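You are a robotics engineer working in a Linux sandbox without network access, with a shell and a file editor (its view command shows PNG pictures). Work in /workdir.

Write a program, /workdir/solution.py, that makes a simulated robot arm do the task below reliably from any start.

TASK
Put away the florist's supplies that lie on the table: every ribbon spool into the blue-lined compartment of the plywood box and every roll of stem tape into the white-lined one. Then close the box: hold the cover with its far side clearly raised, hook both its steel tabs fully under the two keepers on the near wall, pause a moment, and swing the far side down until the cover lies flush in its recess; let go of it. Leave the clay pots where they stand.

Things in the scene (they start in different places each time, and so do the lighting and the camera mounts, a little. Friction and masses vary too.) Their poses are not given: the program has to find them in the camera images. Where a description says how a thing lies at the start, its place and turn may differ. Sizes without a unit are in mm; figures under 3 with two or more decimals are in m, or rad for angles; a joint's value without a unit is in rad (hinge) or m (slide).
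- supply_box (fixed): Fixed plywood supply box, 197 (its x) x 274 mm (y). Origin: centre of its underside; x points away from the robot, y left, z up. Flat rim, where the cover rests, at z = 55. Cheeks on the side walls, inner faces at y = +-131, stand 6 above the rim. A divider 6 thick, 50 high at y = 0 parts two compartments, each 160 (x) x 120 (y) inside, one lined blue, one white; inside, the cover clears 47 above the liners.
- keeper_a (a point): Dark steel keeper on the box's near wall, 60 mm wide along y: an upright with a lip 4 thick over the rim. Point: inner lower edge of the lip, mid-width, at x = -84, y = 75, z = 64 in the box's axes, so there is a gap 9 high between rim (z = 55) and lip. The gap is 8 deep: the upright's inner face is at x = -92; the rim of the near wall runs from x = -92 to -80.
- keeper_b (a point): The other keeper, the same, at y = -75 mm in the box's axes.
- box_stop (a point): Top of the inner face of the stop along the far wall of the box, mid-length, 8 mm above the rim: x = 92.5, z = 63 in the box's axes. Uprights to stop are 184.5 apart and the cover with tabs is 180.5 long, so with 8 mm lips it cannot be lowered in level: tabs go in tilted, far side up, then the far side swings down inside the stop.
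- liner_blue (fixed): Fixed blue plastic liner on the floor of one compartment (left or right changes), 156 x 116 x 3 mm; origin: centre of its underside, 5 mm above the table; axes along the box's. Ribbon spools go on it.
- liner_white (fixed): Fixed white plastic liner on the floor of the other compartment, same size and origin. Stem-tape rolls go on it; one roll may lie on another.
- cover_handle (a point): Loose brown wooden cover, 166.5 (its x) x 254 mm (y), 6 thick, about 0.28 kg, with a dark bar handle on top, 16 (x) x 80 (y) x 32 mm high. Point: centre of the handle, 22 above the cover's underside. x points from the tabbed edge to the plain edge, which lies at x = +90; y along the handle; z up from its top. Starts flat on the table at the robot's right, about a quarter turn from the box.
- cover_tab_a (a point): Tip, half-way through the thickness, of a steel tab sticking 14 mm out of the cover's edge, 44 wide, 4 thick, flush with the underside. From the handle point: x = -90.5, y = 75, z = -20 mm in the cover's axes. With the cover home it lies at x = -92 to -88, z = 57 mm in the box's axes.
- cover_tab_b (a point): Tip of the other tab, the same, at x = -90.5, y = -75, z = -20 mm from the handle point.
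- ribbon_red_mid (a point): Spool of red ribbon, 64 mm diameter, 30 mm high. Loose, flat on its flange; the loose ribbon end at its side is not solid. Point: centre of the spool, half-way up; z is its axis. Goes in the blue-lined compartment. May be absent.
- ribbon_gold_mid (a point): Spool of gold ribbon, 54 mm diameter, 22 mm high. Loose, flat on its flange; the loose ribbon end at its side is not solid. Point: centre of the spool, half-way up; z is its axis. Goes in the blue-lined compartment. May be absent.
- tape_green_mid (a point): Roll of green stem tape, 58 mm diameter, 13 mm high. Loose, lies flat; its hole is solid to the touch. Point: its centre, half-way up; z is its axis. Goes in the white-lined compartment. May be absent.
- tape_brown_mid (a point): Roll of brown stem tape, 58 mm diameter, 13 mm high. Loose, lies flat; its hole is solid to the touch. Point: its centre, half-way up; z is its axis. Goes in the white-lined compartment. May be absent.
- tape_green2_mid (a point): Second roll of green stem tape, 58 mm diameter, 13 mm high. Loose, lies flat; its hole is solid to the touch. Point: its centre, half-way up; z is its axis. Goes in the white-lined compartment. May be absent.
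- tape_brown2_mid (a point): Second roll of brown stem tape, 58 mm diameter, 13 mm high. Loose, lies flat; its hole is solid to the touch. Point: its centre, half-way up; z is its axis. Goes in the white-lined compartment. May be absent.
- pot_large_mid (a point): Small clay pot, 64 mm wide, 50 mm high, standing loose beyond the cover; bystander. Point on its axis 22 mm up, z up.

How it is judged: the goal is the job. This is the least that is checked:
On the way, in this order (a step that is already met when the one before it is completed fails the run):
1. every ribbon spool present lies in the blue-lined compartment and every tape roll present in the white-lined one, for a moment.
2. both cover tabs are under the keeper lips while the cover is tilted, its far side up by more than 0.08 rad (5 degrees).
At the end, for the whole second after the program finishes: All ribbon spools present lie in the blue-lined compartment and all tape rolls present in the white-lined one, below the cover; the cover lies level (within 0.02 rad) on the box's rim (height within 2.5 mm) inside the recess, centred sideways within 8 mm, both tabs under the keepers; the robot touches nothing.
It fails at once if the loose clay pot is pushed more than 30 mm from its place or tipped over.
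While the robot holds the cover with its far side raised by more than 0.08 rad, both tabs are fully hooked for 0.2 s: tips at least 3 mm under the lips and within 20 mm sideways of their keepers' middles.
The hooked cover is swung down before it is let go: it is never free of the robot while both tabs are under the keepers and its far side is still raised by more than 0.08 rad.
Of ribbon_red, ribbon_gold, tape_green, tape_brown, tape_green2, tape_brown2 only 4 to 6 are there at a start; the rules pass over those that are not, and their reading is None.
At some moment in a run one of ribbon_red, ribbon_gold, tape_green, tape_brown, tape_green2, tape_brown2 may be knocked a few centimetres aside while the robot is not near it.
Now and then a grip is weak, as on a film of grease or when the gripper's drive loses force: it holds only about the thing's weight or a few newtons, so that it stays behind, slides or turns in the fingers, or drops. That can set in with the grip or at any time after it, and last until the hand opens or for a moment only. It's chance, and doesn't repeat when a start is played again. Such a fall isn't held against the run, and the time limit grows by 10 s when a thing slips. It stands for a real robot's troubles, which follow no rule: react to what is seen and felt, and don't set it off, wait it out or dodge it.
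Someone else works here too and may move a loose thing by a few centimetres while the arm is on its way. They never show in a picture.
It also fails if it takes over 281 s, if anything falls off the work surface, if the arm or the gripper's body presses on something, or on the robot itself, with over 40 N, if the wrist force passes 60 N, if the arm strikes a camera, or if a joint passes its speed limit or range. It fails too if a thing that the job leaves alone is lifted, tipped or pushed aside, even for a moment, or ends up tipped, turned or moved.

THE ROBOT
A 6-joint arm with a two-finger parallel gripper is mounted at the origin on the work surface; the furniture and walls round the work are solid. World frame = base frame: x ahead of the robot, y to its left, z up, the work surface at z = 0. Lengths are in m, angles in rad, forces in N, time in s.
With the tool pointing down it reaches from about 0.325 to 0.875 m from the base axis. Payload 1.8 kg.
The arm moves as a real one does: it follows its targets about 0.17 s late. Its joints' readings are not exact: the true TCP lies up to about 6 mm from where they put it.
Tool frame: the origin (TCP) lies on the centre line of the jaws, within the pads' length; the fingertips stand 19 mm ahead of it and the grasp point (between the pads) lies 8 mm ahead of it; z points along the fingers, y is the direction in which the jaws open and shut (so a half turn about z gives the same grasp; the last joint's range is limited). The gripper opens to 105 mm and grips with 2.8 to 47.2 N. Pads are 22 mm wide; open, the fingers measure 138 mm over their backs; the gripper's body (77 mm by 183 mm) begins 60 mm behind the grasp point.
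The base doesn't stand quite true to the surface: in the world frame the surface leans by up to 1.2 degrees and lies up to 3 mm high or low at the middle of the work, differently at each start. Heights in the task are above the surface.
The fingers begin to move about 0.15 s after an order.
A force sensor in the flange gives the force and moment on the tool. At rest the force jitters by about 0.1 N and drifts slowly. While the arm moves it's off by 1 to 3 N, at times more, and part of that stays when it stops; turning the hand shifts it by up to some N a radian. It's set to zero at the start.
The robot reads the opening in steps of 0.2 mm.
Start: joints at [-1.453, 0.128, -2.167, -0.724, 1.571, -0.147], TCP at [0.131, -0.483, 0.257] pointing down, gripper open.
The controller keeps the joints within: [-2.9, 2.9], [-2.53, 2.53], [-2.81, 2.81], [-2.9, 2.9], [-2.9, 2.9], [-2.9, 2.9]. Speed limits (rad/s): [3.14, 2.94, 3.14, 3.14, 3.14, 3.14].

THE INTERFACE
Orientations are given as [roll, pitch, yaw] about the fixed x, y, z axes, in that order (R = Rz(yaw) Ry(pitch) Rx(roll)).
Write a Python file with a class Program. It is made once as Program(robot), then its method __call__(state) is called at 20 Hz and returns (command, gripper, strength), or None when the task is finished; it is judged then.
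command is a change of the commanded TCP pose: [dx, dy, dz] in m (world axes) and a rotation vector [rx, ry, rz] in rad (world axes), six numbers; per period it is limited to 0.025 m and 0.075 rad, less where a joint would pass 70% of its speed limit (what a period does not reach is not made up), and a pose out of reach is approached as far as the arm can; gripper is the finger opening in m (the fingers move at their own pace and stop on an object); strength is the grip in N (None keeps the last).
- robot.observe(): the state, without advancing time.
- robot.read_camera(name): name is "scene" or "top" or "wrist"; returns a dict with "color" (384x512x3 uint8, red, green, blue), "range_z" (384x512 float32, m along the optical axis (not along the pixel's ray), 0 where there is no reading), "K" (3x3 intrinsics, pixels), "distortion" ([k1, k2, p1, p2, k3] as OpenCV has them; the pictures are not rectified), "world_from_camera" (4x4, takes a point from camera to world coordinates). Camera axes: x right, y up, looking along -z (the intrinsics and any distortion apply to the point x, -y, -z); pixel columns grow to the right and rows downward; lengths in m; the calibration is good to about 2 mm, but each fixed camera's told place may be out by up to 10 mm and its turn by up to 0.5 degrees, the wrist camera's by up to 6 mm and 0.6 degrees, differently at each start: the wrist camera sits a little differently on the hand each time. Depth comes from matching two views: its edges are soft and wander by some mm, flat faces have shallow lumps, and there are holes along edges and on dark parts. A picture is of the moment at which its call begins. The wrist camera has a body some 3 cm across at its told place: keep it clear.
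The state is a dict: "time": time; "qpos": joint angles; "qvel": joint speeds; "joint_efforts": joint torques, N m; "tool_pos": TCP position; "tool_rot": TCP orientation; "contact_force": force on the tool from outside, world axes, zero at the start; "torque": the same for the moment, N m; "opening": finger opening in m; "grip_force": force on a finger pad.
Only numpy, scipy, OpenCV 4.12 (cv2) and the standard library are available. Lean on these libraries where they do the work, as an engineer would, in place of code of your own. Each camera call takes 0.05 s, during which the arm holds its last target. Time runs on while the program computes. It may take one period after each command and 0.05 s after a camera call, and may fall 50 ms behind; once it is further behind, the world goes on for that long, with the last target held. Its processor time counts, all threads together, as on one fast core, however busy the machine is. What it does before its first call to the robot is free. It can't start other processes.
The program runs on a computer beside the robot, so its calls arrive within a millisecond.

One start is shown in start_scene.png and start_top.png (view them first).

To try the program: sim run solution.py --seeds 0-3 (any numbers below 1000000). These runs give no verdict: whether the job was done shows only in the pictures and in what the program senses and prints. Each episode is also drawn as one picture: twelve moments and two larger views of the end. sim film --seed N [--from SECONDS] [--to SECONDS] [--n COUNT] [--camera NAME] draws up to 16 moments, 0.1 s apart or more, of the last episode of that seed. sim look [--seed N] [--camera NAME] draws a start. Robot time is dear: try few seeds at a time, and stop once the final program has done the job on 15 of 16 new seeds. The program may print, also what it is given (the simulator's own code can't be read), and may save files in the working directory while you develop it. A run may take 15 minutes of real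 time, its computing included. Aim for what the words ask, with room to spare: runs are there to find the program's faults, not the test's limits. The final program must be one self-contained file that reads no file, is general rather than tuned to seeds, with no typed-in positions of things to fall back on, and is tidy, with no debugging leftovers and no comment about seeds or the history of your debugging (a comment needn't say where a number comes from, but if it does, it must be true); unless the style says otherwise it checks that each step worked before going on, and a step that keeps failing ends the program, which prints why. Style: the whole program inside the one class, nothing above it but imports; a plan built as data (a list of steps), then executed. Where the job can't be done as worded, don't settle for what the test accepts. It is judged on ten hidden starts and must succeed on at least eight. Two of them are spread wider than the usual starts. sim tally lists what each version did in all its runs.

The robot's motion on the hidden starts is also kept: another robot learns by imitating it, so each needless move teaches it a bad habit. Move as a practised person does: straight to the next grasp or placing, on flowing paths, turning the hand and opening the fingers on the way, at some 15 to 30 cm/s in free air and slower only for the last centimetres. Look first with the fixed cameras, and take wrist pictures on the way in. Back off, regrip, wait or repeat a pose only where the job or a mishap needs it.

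View /workdir/start_scene.png

View /workdir/start_top.png

```bash
cd /workdir; ls -la; sim --help; sim run --help; sim film --help; sim look --help; nproc; python3 -c "import cv2,scipy,numpy;print(cv2.__version__,scipy.__version__,numpy.__version__)"; python3 -c "import matplotlib"
```

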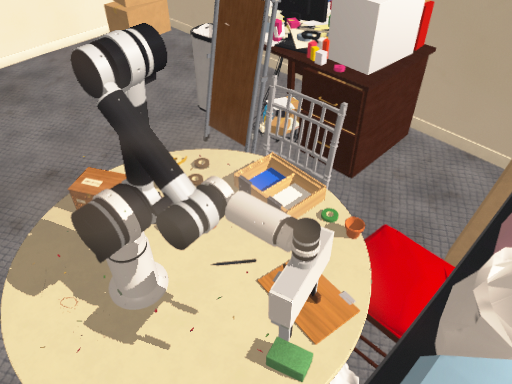

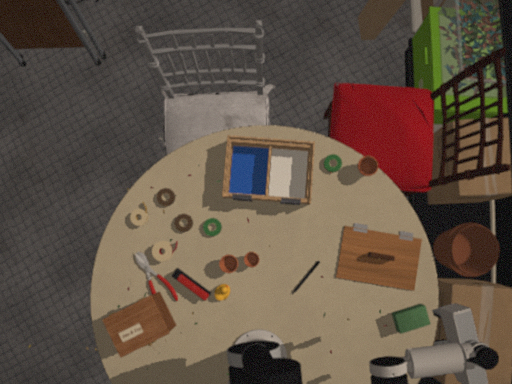

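```text
total 620
drwxr-xr-x  3 agent agent   4096 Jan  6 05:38 .
drwxr-xr-x 23 root  root    4096 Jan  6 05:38 ..
drwxr-xr-x  2 agent agent   4096 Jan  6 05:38 pics
-rw-r--r--  1 agent agent 277634 Jan  1  1970 start_scene.png
-rw-r--r--  1 agent agent 342999 Jan  1  1970 start_top.png
usage: sim [-h] {run,look,film,tally} ...

positional arguments:
  {run,look,film,tally}

options:
  -h, --help            show this help message and exit
usage: sim run [-h] [--seeds SEEDS] [--film] program

positional arguments:
  program

options:
  -h, --help     show this help message and exit
  --seeds SEEDS
  --film
usage: sim film [-h] [--seed SEED] [--from START] [--to STOP] [--n N]
                [--camera CAMERA]

options:
  -h, --help       show this help message and exit
  --seed SEED
  --from START
  --to STOP
  --n N
  --camera CAMERA
usage: sim look [-h] [--seed SEED] [--camera CAMERA]

options:
  -h, --help       show this help message and exit
  --seed SEED
  --camera CAMERA
4
4.12.0 1.16.1 2.3.5
Traceback (most recent call last):
  File "<string>", line 1, in <module>
    import matplotlib
ModuleNotFoundError: No module named 'matplotlib'
```

```bash
cd /workdir; mkdir -p d; cat > dump.py <<'E'
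import numpy as np, pickle, os, time
class Program:
    def __init__(s, robot):
        s.r=robot
    def __call__(s, st):
        d={'st':st}
        for n in ('top','scene','wrist'):
            d[n]=s.r.read_camera(n)
        d['top2']=s.r.read_camera('top')
        k=len([f for f in os.listdir('/workdir/d') if f.startswith('s')])
        pickle.dump(d,open('/workdir/d/s%d_%d.pk'%(k,os.getpid()),'wb'))
        print(k,os.getpid(),st)
        for n in ('top','scene','wrist'): print(n,d[n]['K'],d[n]['distortion'],d[n]['world_from_camera'])
        return None
E
time sim run dump.py --seeds 0-1; ls d pics; sim tally
```

```text
seed 0: ran (1.5 s)
  peaks (forces smoothed over 0.04 s; joint_speed as a share of its limit): {'wrist_N': 0.01, 'joint_speed': 0.0}
  printed:
    1 868 {'time': 0.0, 'qpos': array([-1.45271207,  0.12878286, -2.1678758 , -0.72373566,  1.57080202,
           -0.14673805]), 'qvel': array([ 0.00195102, -0.00104605, -0.004246  , -0.00127576, -0.00340981,
           -0.00012749]), 'joint_efforts': array([-3.86663952e-02, -1.62313272e+01,  1.94551791e+01, -3.34994269e+00,
           -1.35124619e-02,  1.95905001e-02]), 'tool_pos': array([ 0.13080198, -0.48204706,  0.2566007 ]), 'tool_rot': array([-3.14127608e+00,  2.10298328e-03, -1.30597370e+00]), 'contact_force': array([0., 0., 0.]), 'torque': array([-6.93017145e-05, -9.75097264e-04,  5.89846476e-04]), 'grip_force': 0.0, 'opening': 0.105324}
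    top [[436.73572455   0.         260.67945286]
     [  0.         436.73572455 192.75816944]
     [  0.           0.           1.        ]] [-0.11474283  0.          0.          0.          0.        ] [[-1.81811601e-04  9.94938035e-01 -1.00490166e-01  3.67867149e-01]
     [-9.99953807e-01 -1.14658622e-03 -9.54301379e-03 -3.01923619e-03]
     [-9.60992803e-03  1.00483789e-01  9.94892284e-01  1.38072740e+00]
     [ 0.00000000e+00  0.00000000e+00  0.00000000e+00  1.00000000e+00]]
    scene [[415.10536824   0.         259.68827793]
     [  0.         415.10536824 191.09583365]
     [  0.           0.           1.        ]] [-0.07634192  0.          0.          0.          0.        ] [[ 0.70054279  0.48599879 -0.52253706 -0.24415163]
     [-0.71264628  0.43840429 -0.547665   -0.77045058]
     [-0.03708204  0.75604686  0.6534662   0.96636358]
     [ 0.          0.          0.          1.        ]]
    wrist [[368.46920223   0.         253.19381528]
     [  0.         368.46920223 190.2269474 ]
     [  0.           0.           1.        ]] [-0.02553028  0.          0.          0.          0.        ] [[-9.65078767e-01  2.50168132e-01  7.77102262e-02  1.33353880e-01]
     [-2.61959870e-01 -9.21639261e-01 -2.86283249e-01 -5.65172403e-01]
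     [ 1.84984877e-06 -2.96642846e-01  9.54988493e-01  3.91710249e-01]
     [ 0.00000000e+00  0.00000000e+00  0.00000000e+00  1.00000000e+00]]
seed 1: ran (1.5 s)
  peaks (forces smoothed over 0.04 s; joint_speed as a share of its limit): {'wrist_N': 0.01, 'joint_speed': 0.0}
  printed:
    0 871 {'time': 0.0, 'qpos': array([-1.45270689,  0.12880834, -2.16789438, -0.72375341,  1.57079886,
           -0.14669083]), 'qvel': array([-0.00066152,  0.00081093, -0.0030415 ,  0.00041433,  0.00415   ,
            0.00309257]), 'joint_efforts': array([  0.32856545, -25.25674967,  12.7804216 ,  -3.33381337,
             0.05615176,   0.04606941]), 'tool_pos': array([ 0.13080331, -0.48204184,  0.25658348]), 'tool_rot': array([-3.14127545e+00,  2.12949805e-03, -1.30601573e+00]), 'contact_force': array([0., 0., 0.]), 'torque': array([0.01130193, 0.00753419, 0.00425869]), 'grip_force': 0.0, 'opening': 0.105324}
    top [[436.73572455   0.         260.67945286]
     [  0.         436.73572455 192.75816944]
     [  0.           0.           1.        ]] [-0.11474283  0.          0.          0.          0.        ] [[-0.01906443  0.99800749 -0.06014647  0.38492299]
     [-0.9998105  -0.01879281  0.00507836  0.00467103]
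     [ 0.00393792  0.06023189  0.99817664  1.37198846]
     [ 0.          0.          0.          1.        ]]
    scene [[415.10536824   0.         259.68827793]
     [  0.         415.10536824 191.09583365]
     [  0.           0.           1.        ]] [-0.07634192  0.          0.          0.          0.        ] [[ 0.70972759  0.47500272 -0.52024914 -0.21040651]
     [-0.7043158   0.4626756  -0.53839626 -0.73902546]
     [-0.0150331   0.74853437  0.66292556  0.98308929]
     [ 0.          0.          0.          1.        ]]
    wrist [[368.46920223   0.         253.19381528]
     [  0.         368.46920223 190.2269474 ]
     [  0.           0.           1.        ]] [-0.02553028  0.          0.          0.          0.        ] [[-9.65082043e-01  2.50154010e-01  7.77149995e-02  1.33344414e-01]
     [-2.61947799e-01 -9.21641908e-01 -2.86285772e-01 -5.65177314e-01]
     [ 9.86678318e-06 -2.96646531e-01  9.54987349e-01  3.91708017e-01]
     [ 0.00000000e+00  0.00000000e+00  0.00000000e+00  1.00000000e+00]]
2 run
d:
s0_871.pk
s1_868.pk

pics:
version 1, dump.py: 2 runs, on seeds 0-1; peak wrist force 0 N, highest fall 0 mm, largest shift of a thing to be left alone 0 mm
The program as it stands hasn't run.

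real	0m9.870s
user	0m0.048s
sys	0m0.003s
```

```bash
cd /workdir; rm d/*; cat > dump.py <<'E'
import numpy as np, pickle, os
class Program:
    def __init__(s, robot):
        s.r=robot
    def __call__(s, st):
        d={'st':st}
        for n in ('top','scene','wrist'):
            d[n]=s.r.read_camera(n)
        d['top2']=s.r.read_camera('top')
        k='%08x'%int(abs(d['top']['world_from_camera'][0,3])*1e8)
        pickle.dump(d,open('/workdir/d/%s.pk'%k,'wb'))
        print('ID',k)
        return None
E
sim run dump.py --seeds 0-11 > o.txt; awk '/^seed/{s=$2; sub(":","",s)} /ID/{print "mv d/"$2".pk d/s"s".pk"}' o.txt | sh; ls d pics
cat > v.py <<'E'
import pickle,cv2,numpy as np
for cam in ('top','scene'):
    ims=[pickle.load(open(f'd/s{i}.pk','rb'))[cam]['color'][:,:,::-1] for i in range(12)]
    cv2.imwrite(f'pics/all_{cam}.png',np.vstack([np.hstack(ims[i:i+3]) for i in range(0,12,3)]))
E
python3 v.py
```

View /workdir/pics/all_top.png

View /workdir/pics/all_scene.png

```text
d:
s0.pk
s1.pk
s10.pk
s11.pk
s2.pk
s3.pk
s4.pk
s5.pk
s6.pk
s7.pk
s8.pk
s9.pk

pics:
```

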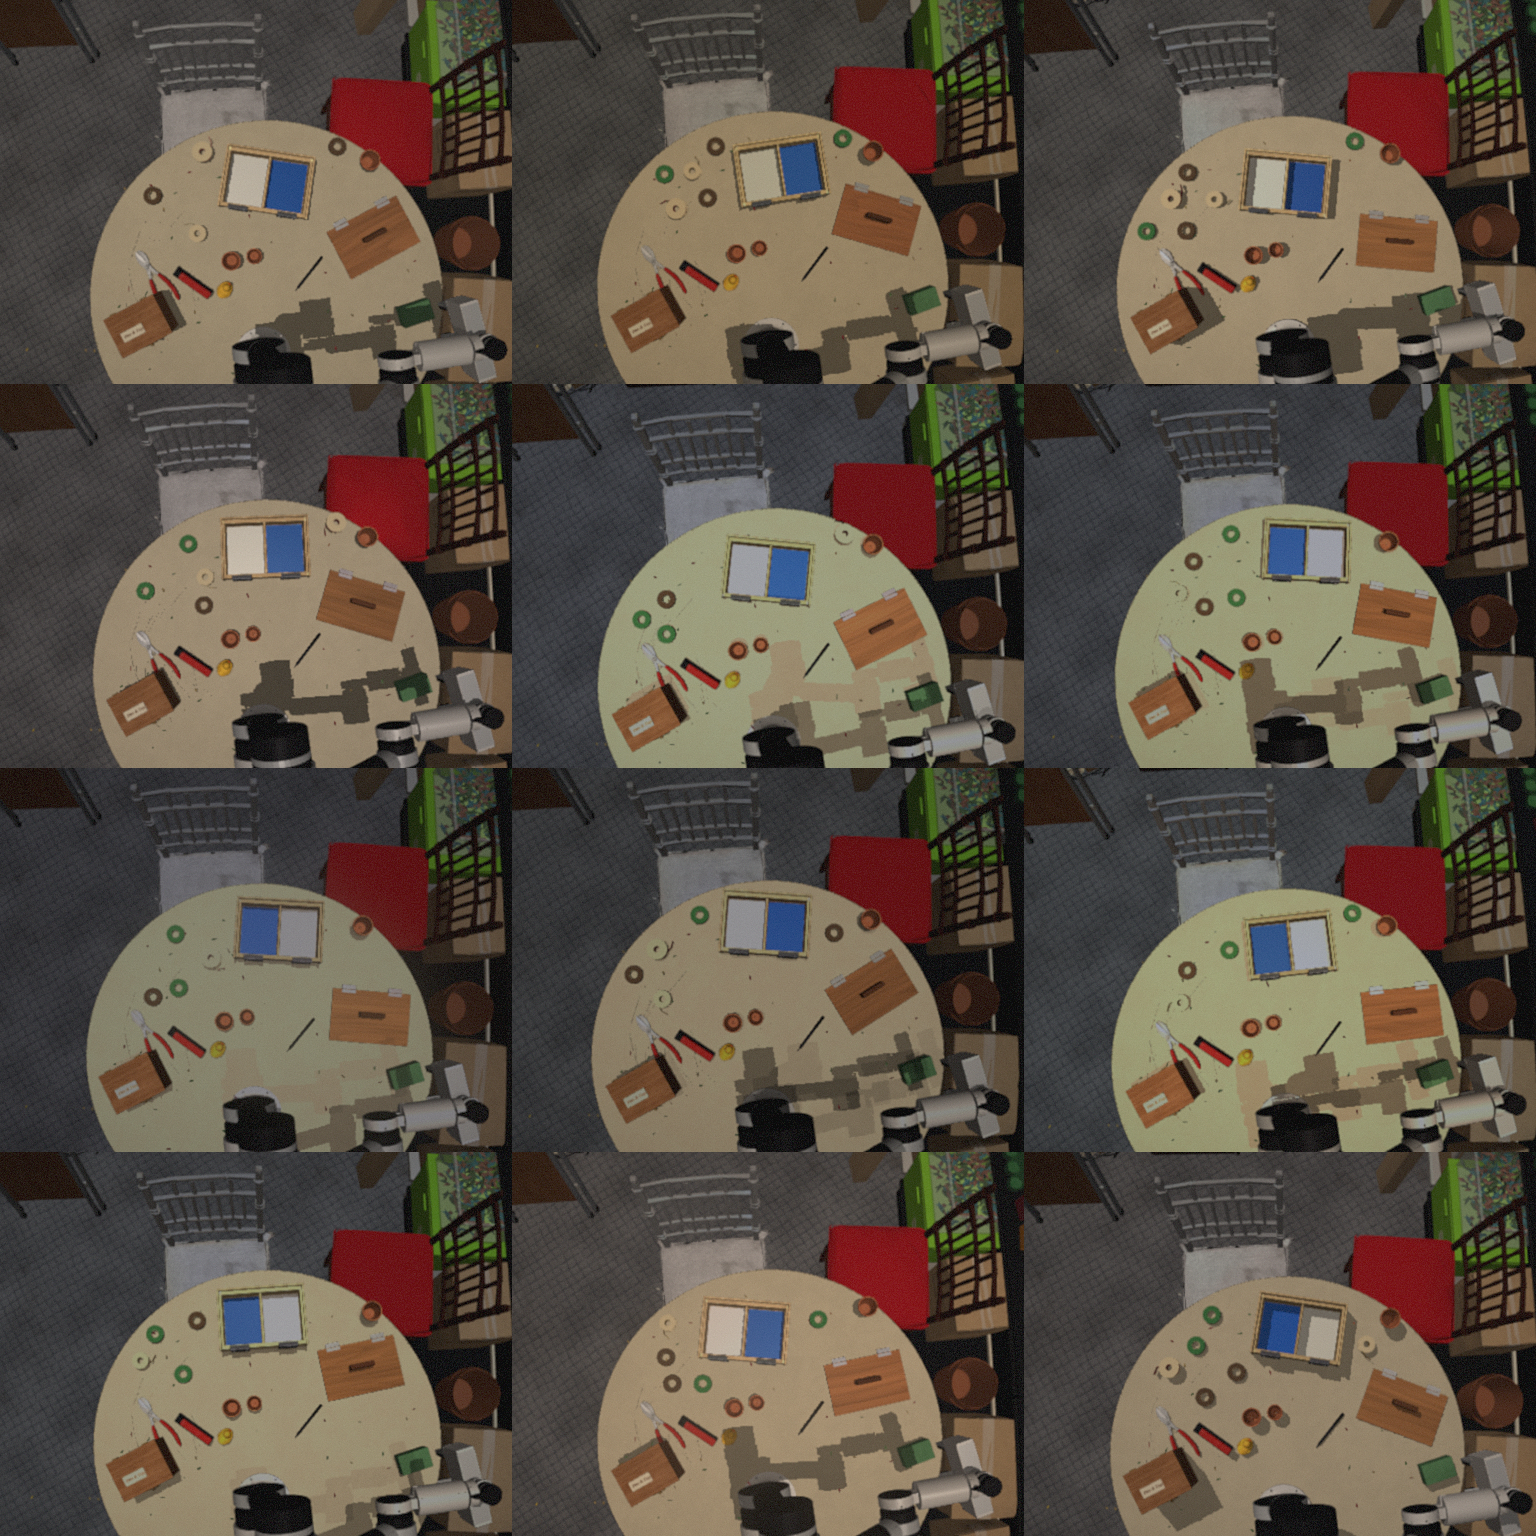

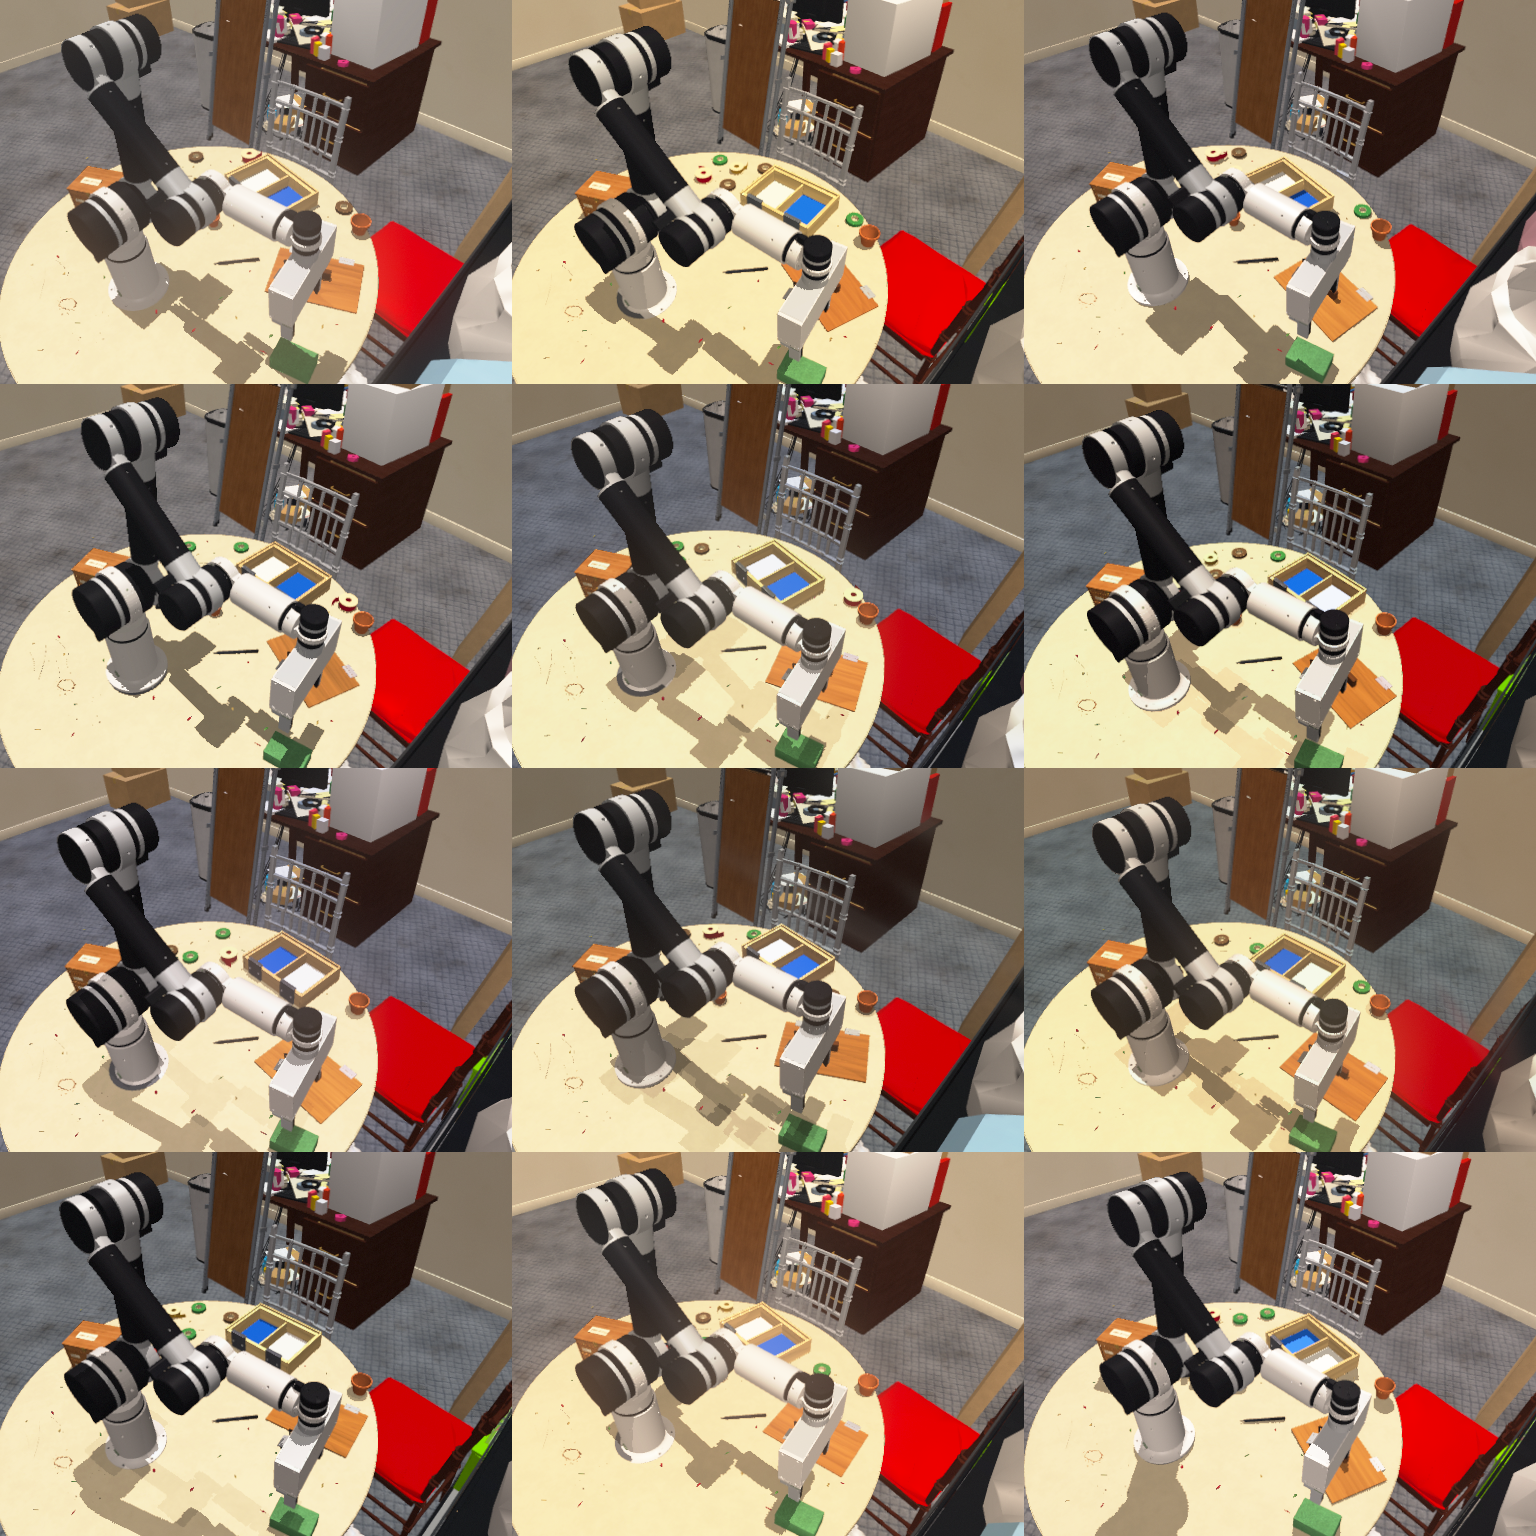

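```bash
cd /workdir; cat > u.py <<'E'
import pickle,cv2,numpy as np
def load(i): return pickle.load(open(f'd/s{i}.pk','rb'))
def cloud(c):
    h,w=c['range_z'].shape
    uv=np.stack(np.meshgrid(np.arange(w),np.arange(h)),-1).astype(np.float32).reshape(-1,1,2)
    n=cv2.undistortPoints(uv,c['K'],np.array(c['distortion'])).reshape(h,w,2)
    z=c['range_z']
    p=np.dstack([n[...,0]*z,-n[...,1]*z,-z])
    T=c['world_from_camera']
    return p@T[:3,:3].T+T[:3,3], z>0
def plane(P,ok):
    m=ok&(abs(P[...,2])<0.04)
    Q=P[m]; co=np.zeros(3)
    for t in (0.04,0.02,0.01,0.005,0.004):
        A=np.c_[Q[:,:2],np.ones(len(Q))]; k=abs(Q[:,2]-A@co)<t
        co=np.linalg.lstsq(A[k],Q[k,2],rcond=None)[0]
    return co,np.std((Q[:,2]-A@co)[k])
def hv(H,ok,lo=-0.01,hi=0.07):
    im=cv2.applyColorMap(np.clip((H-lo)/(hi-lo)*255,0,255).astype(np.uint8),cv2.COLORMAP_TURBO); im[~ok]=0; return im
E
cat > v.py <<'E'
from u import *
rows=[]
for i in range(12):
    d=load(i);c=d['top'];P,ok=cloud(c);co,s=plane(P,ok);print(i,co,s, np.std((d['top2']['range_z']-c['range_z'])[200:300,260:330]))
    H=P[...,2]-P[...,0]*co[0]-P[...,1]*co[1]-co[2]
    if i in(0,4,7):
        sl=np.s_[110:330,90:450]
        rows.append(cv2.resize(np.hstack([c['color'][sl][...,::-1],hv(H,ok)[sl]]),None,fx=2.5,fy=2.5,interpolation=cv2.INTER_NEAREST))
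cv2.imwrite('pics/h.png',np.vstack(rows))
d=load(0);c=d['wrist'];P,ok=cloud(c)
cv2.imwrite('pics/w.png',np.hstack([c['color'][...,::-1],hv(P[...,2],ok,-.02,.3)]))
from scipy.spatial.transform import Rotation as R
T=np.eye(4);T[:3,:3]=R.from_euler('xyz',d['st']['tool_rot']).as_matrix();T[:3,3]=d['st']['tool_pos']
print(np.round(np.linalg.inv(T)@c['world_from_camera'],4))
E
python3 v.py
```

View /workdir/pics/h.png

View /workdir/pics/w.png

```text
0 [0.00019387 0.01071405 0.003005  ] 0.0021640604115562238 0.16909257
1 [-0.01512365  0.00363156  0.00504168] 0.0021606392749292367 0.13244548
2 [0.00755221 0.01540138 0.00151203] 0.0021628506010874394 0.15183584
3 [ 0.01912188 -0.00158595 -0.00643399] 0.0021655030768448977 0.13311988
4 [-0.01388192 -0.00410368  0.00196359] 0.0021539735496146116 0.16299148
5 [0.00053861 0.0159807  0.00432309] 0.0021722521074898863 0.13701828
6 [-0.00994887 -0.00259706  0.01636573] 0.002154198954745432 0.1383301
7 [ 0.02064662  0.01514155 -0.00663108] 0.0021589775359817974 0.13410272
8 [-0.00747765 -0.00346583  0.01297104] 0.0021534789699865645 0.15944083
9 [-0.00942495 -0.0094462   0.0041923 ] 0.0021644843601635426 0.13510478
10 [-0.01303779  0.01465381  0.01162354] 0.0021588394772223676 0.13542578
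11 [ 0.00505793 -0.00934924 -0.00213193] 0.0021625322188010693 0.17454675
[[ 2.000e-04  9.556e-01  2.946e-01  8.060e-02]
 [ 1.000e+00 -1.000e-04 -4.000e-04  1.930e-02]
 [-3.000e-04  2.946e-01 -9.556e-01 -1.353e-01]
 [ 0.000e+00  0.000e+00  0.000e+00  1.000e+00]]
```

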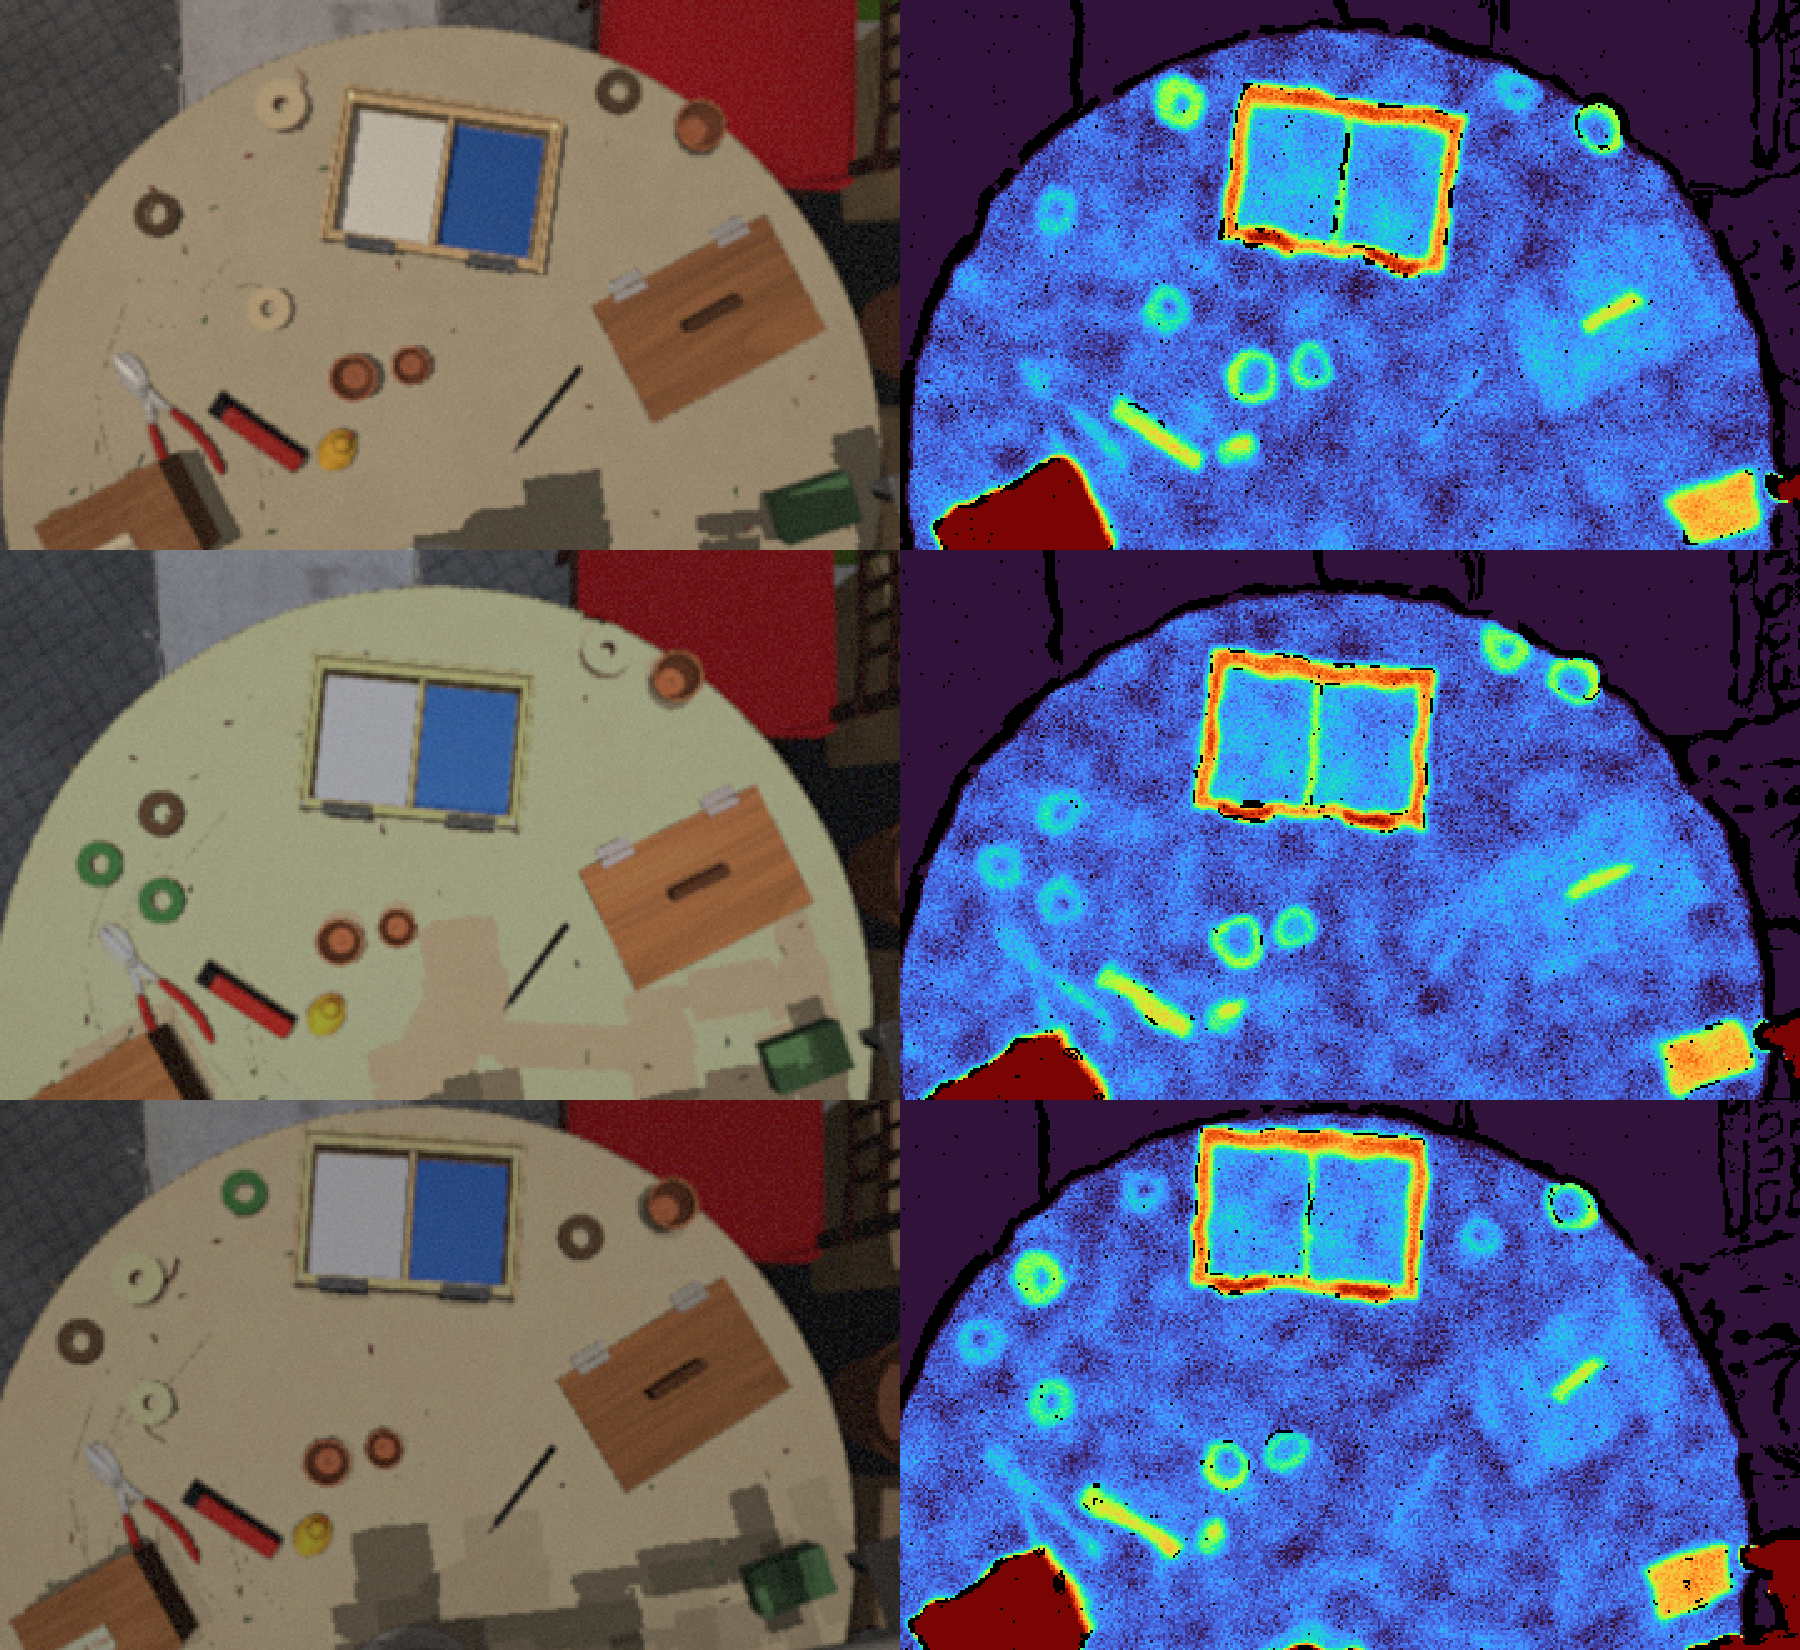

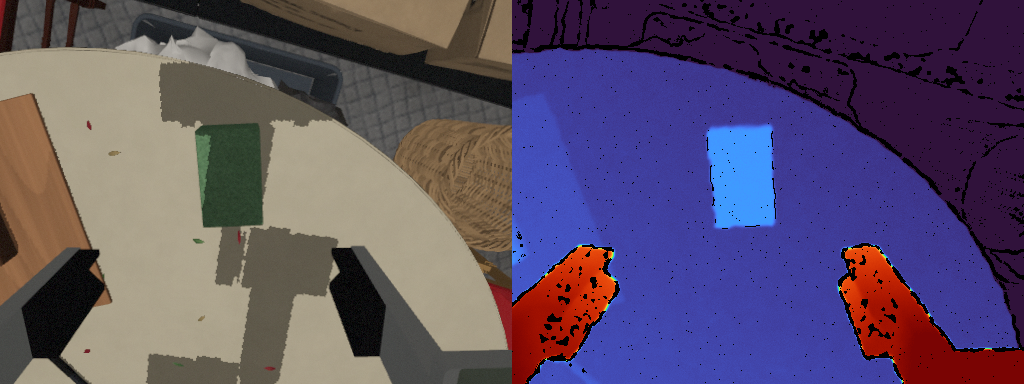

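```bash
cd /workdir; cat >> u.py <<'E'
from scipy.spatial.transform import Rotation as R
def toolT(st):
    T=np.eye(4);T[:3,:3]=R.from_euler('xyz',st['tool_rot']).as_matrix();T[:3,3]=st['tool_pos'];return T
E
cat > v.py <<'E'
from u import *
rows=[];pl=[]
for i in range(12):
    d=load(i);c=dict(d['wrist']);X=np.linalg.inv(toolT(d['st']))@c['world_from_camera']
    P,ok=cloud(c);co,s=plane(P,ok);print(i,np.round(X[:3,3],4),co.round(4),round(s,4),c['K'][0,0],d['st']['opening'])
    c['world_from_camera']=X;P,ok=cloud(c)
    if i<4: rows.append(cv2.resize(np.hstack([c['color'][220:,:,::-1],hv(P[...,2],ok,-.06,.03)[220:]]),None,fx=1.9,fy=1.9,interpolation=cv2.INTER_NEAREST))
    if i<4:
        Q=P[ok&(P[...,2]<0.05)]*1000
        im=np.zeros((400,1900,3),np.uint8)
        for q in Q:
            cv2.circle(im,(int(450+q[1]*4),int(260+q[2]*4)),0,(255,255,255))
            cv2.circle(im,(int((1100 if q[1]<0 else 1500)+q[0]*4),int(260+q[2]*4)),0,(255,255,255))
        for x in (450-52.6*4,450+52.6*4,1100-44,1100+44,1500-44,1500+44): cv2.line(im,(int(x),0),(int(x),400),(0,0,255))
        cv2.line(im,(0,260+76),(1900,260+76),(0,0,255))
        pl.append(im)
cv2.imwrite('pics/w.png',np.vstack(rows));cv2.imwrite('pics/h.png',np.vstack(pl))
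E
python3 v.py
```

View /workdir/pics/w.png

View /workdir/pics/h.png

```text
0 [ 0.0806  0.0193 -0.1353] [0.0092 0.0227 0.0076] 0.0012 368.4692022343382 0.105324
1 [ 0.0806  0.0193 -0.1353] [-0.0138  0.0091  0.0115] 0.001 368.4692022343382 0.105324
2 [ 0.0806  0.0193 -0.1353] [ 0.0062  0.0192 -0.0028] 0.0018 368.4692022343382 0.105324
3 [ 0.0806  0.0193 -0.1353] [ 0.0246  0.0171 -0.0045] 0.001 368.4692022343382 0.105324
4 [ 0.0806  0.0193 -0.1353] [-0.0073  0.0081  0.0066] 0.0014 368.4692022343382 0.105324
5 [ 0.0806  0.0193 -0.1353] [ 0.0036  0.0245 -0.0026] 0.0016 368.4692022343382 0.105324
6 [ 0.0806  0.0192 -0.1353] [-0.0049  0.014   0.0155] 0.0018 368.4692022343382 0.105324
7 [ 0.0806  0.0193 -0.1353] [0.007  0.0288 0.0024] 0.001 368.4692022343382 0.105324
8 [ 0.0806  0.0193 -0.1353] [-0.0043  0.004   0.0069] 0.0019 368.4692022343382 0.105324
9 [ 0.0806  0.0193 -0.1353] [-0.0131 -0.0066  0.0038] 0.0009 368.4692022343382 0.105324
10 [ 0.0806  0.0193 -0.1353] [-0.0075  0.0164  0.0079] 0.0011 368.4692022343382 0.105324
11 [ 0.0806  0.0193 -0.1353] [ 0.0073 -0.0011 -0.0071] 0.0019 368.4692022343382 0.105324
```

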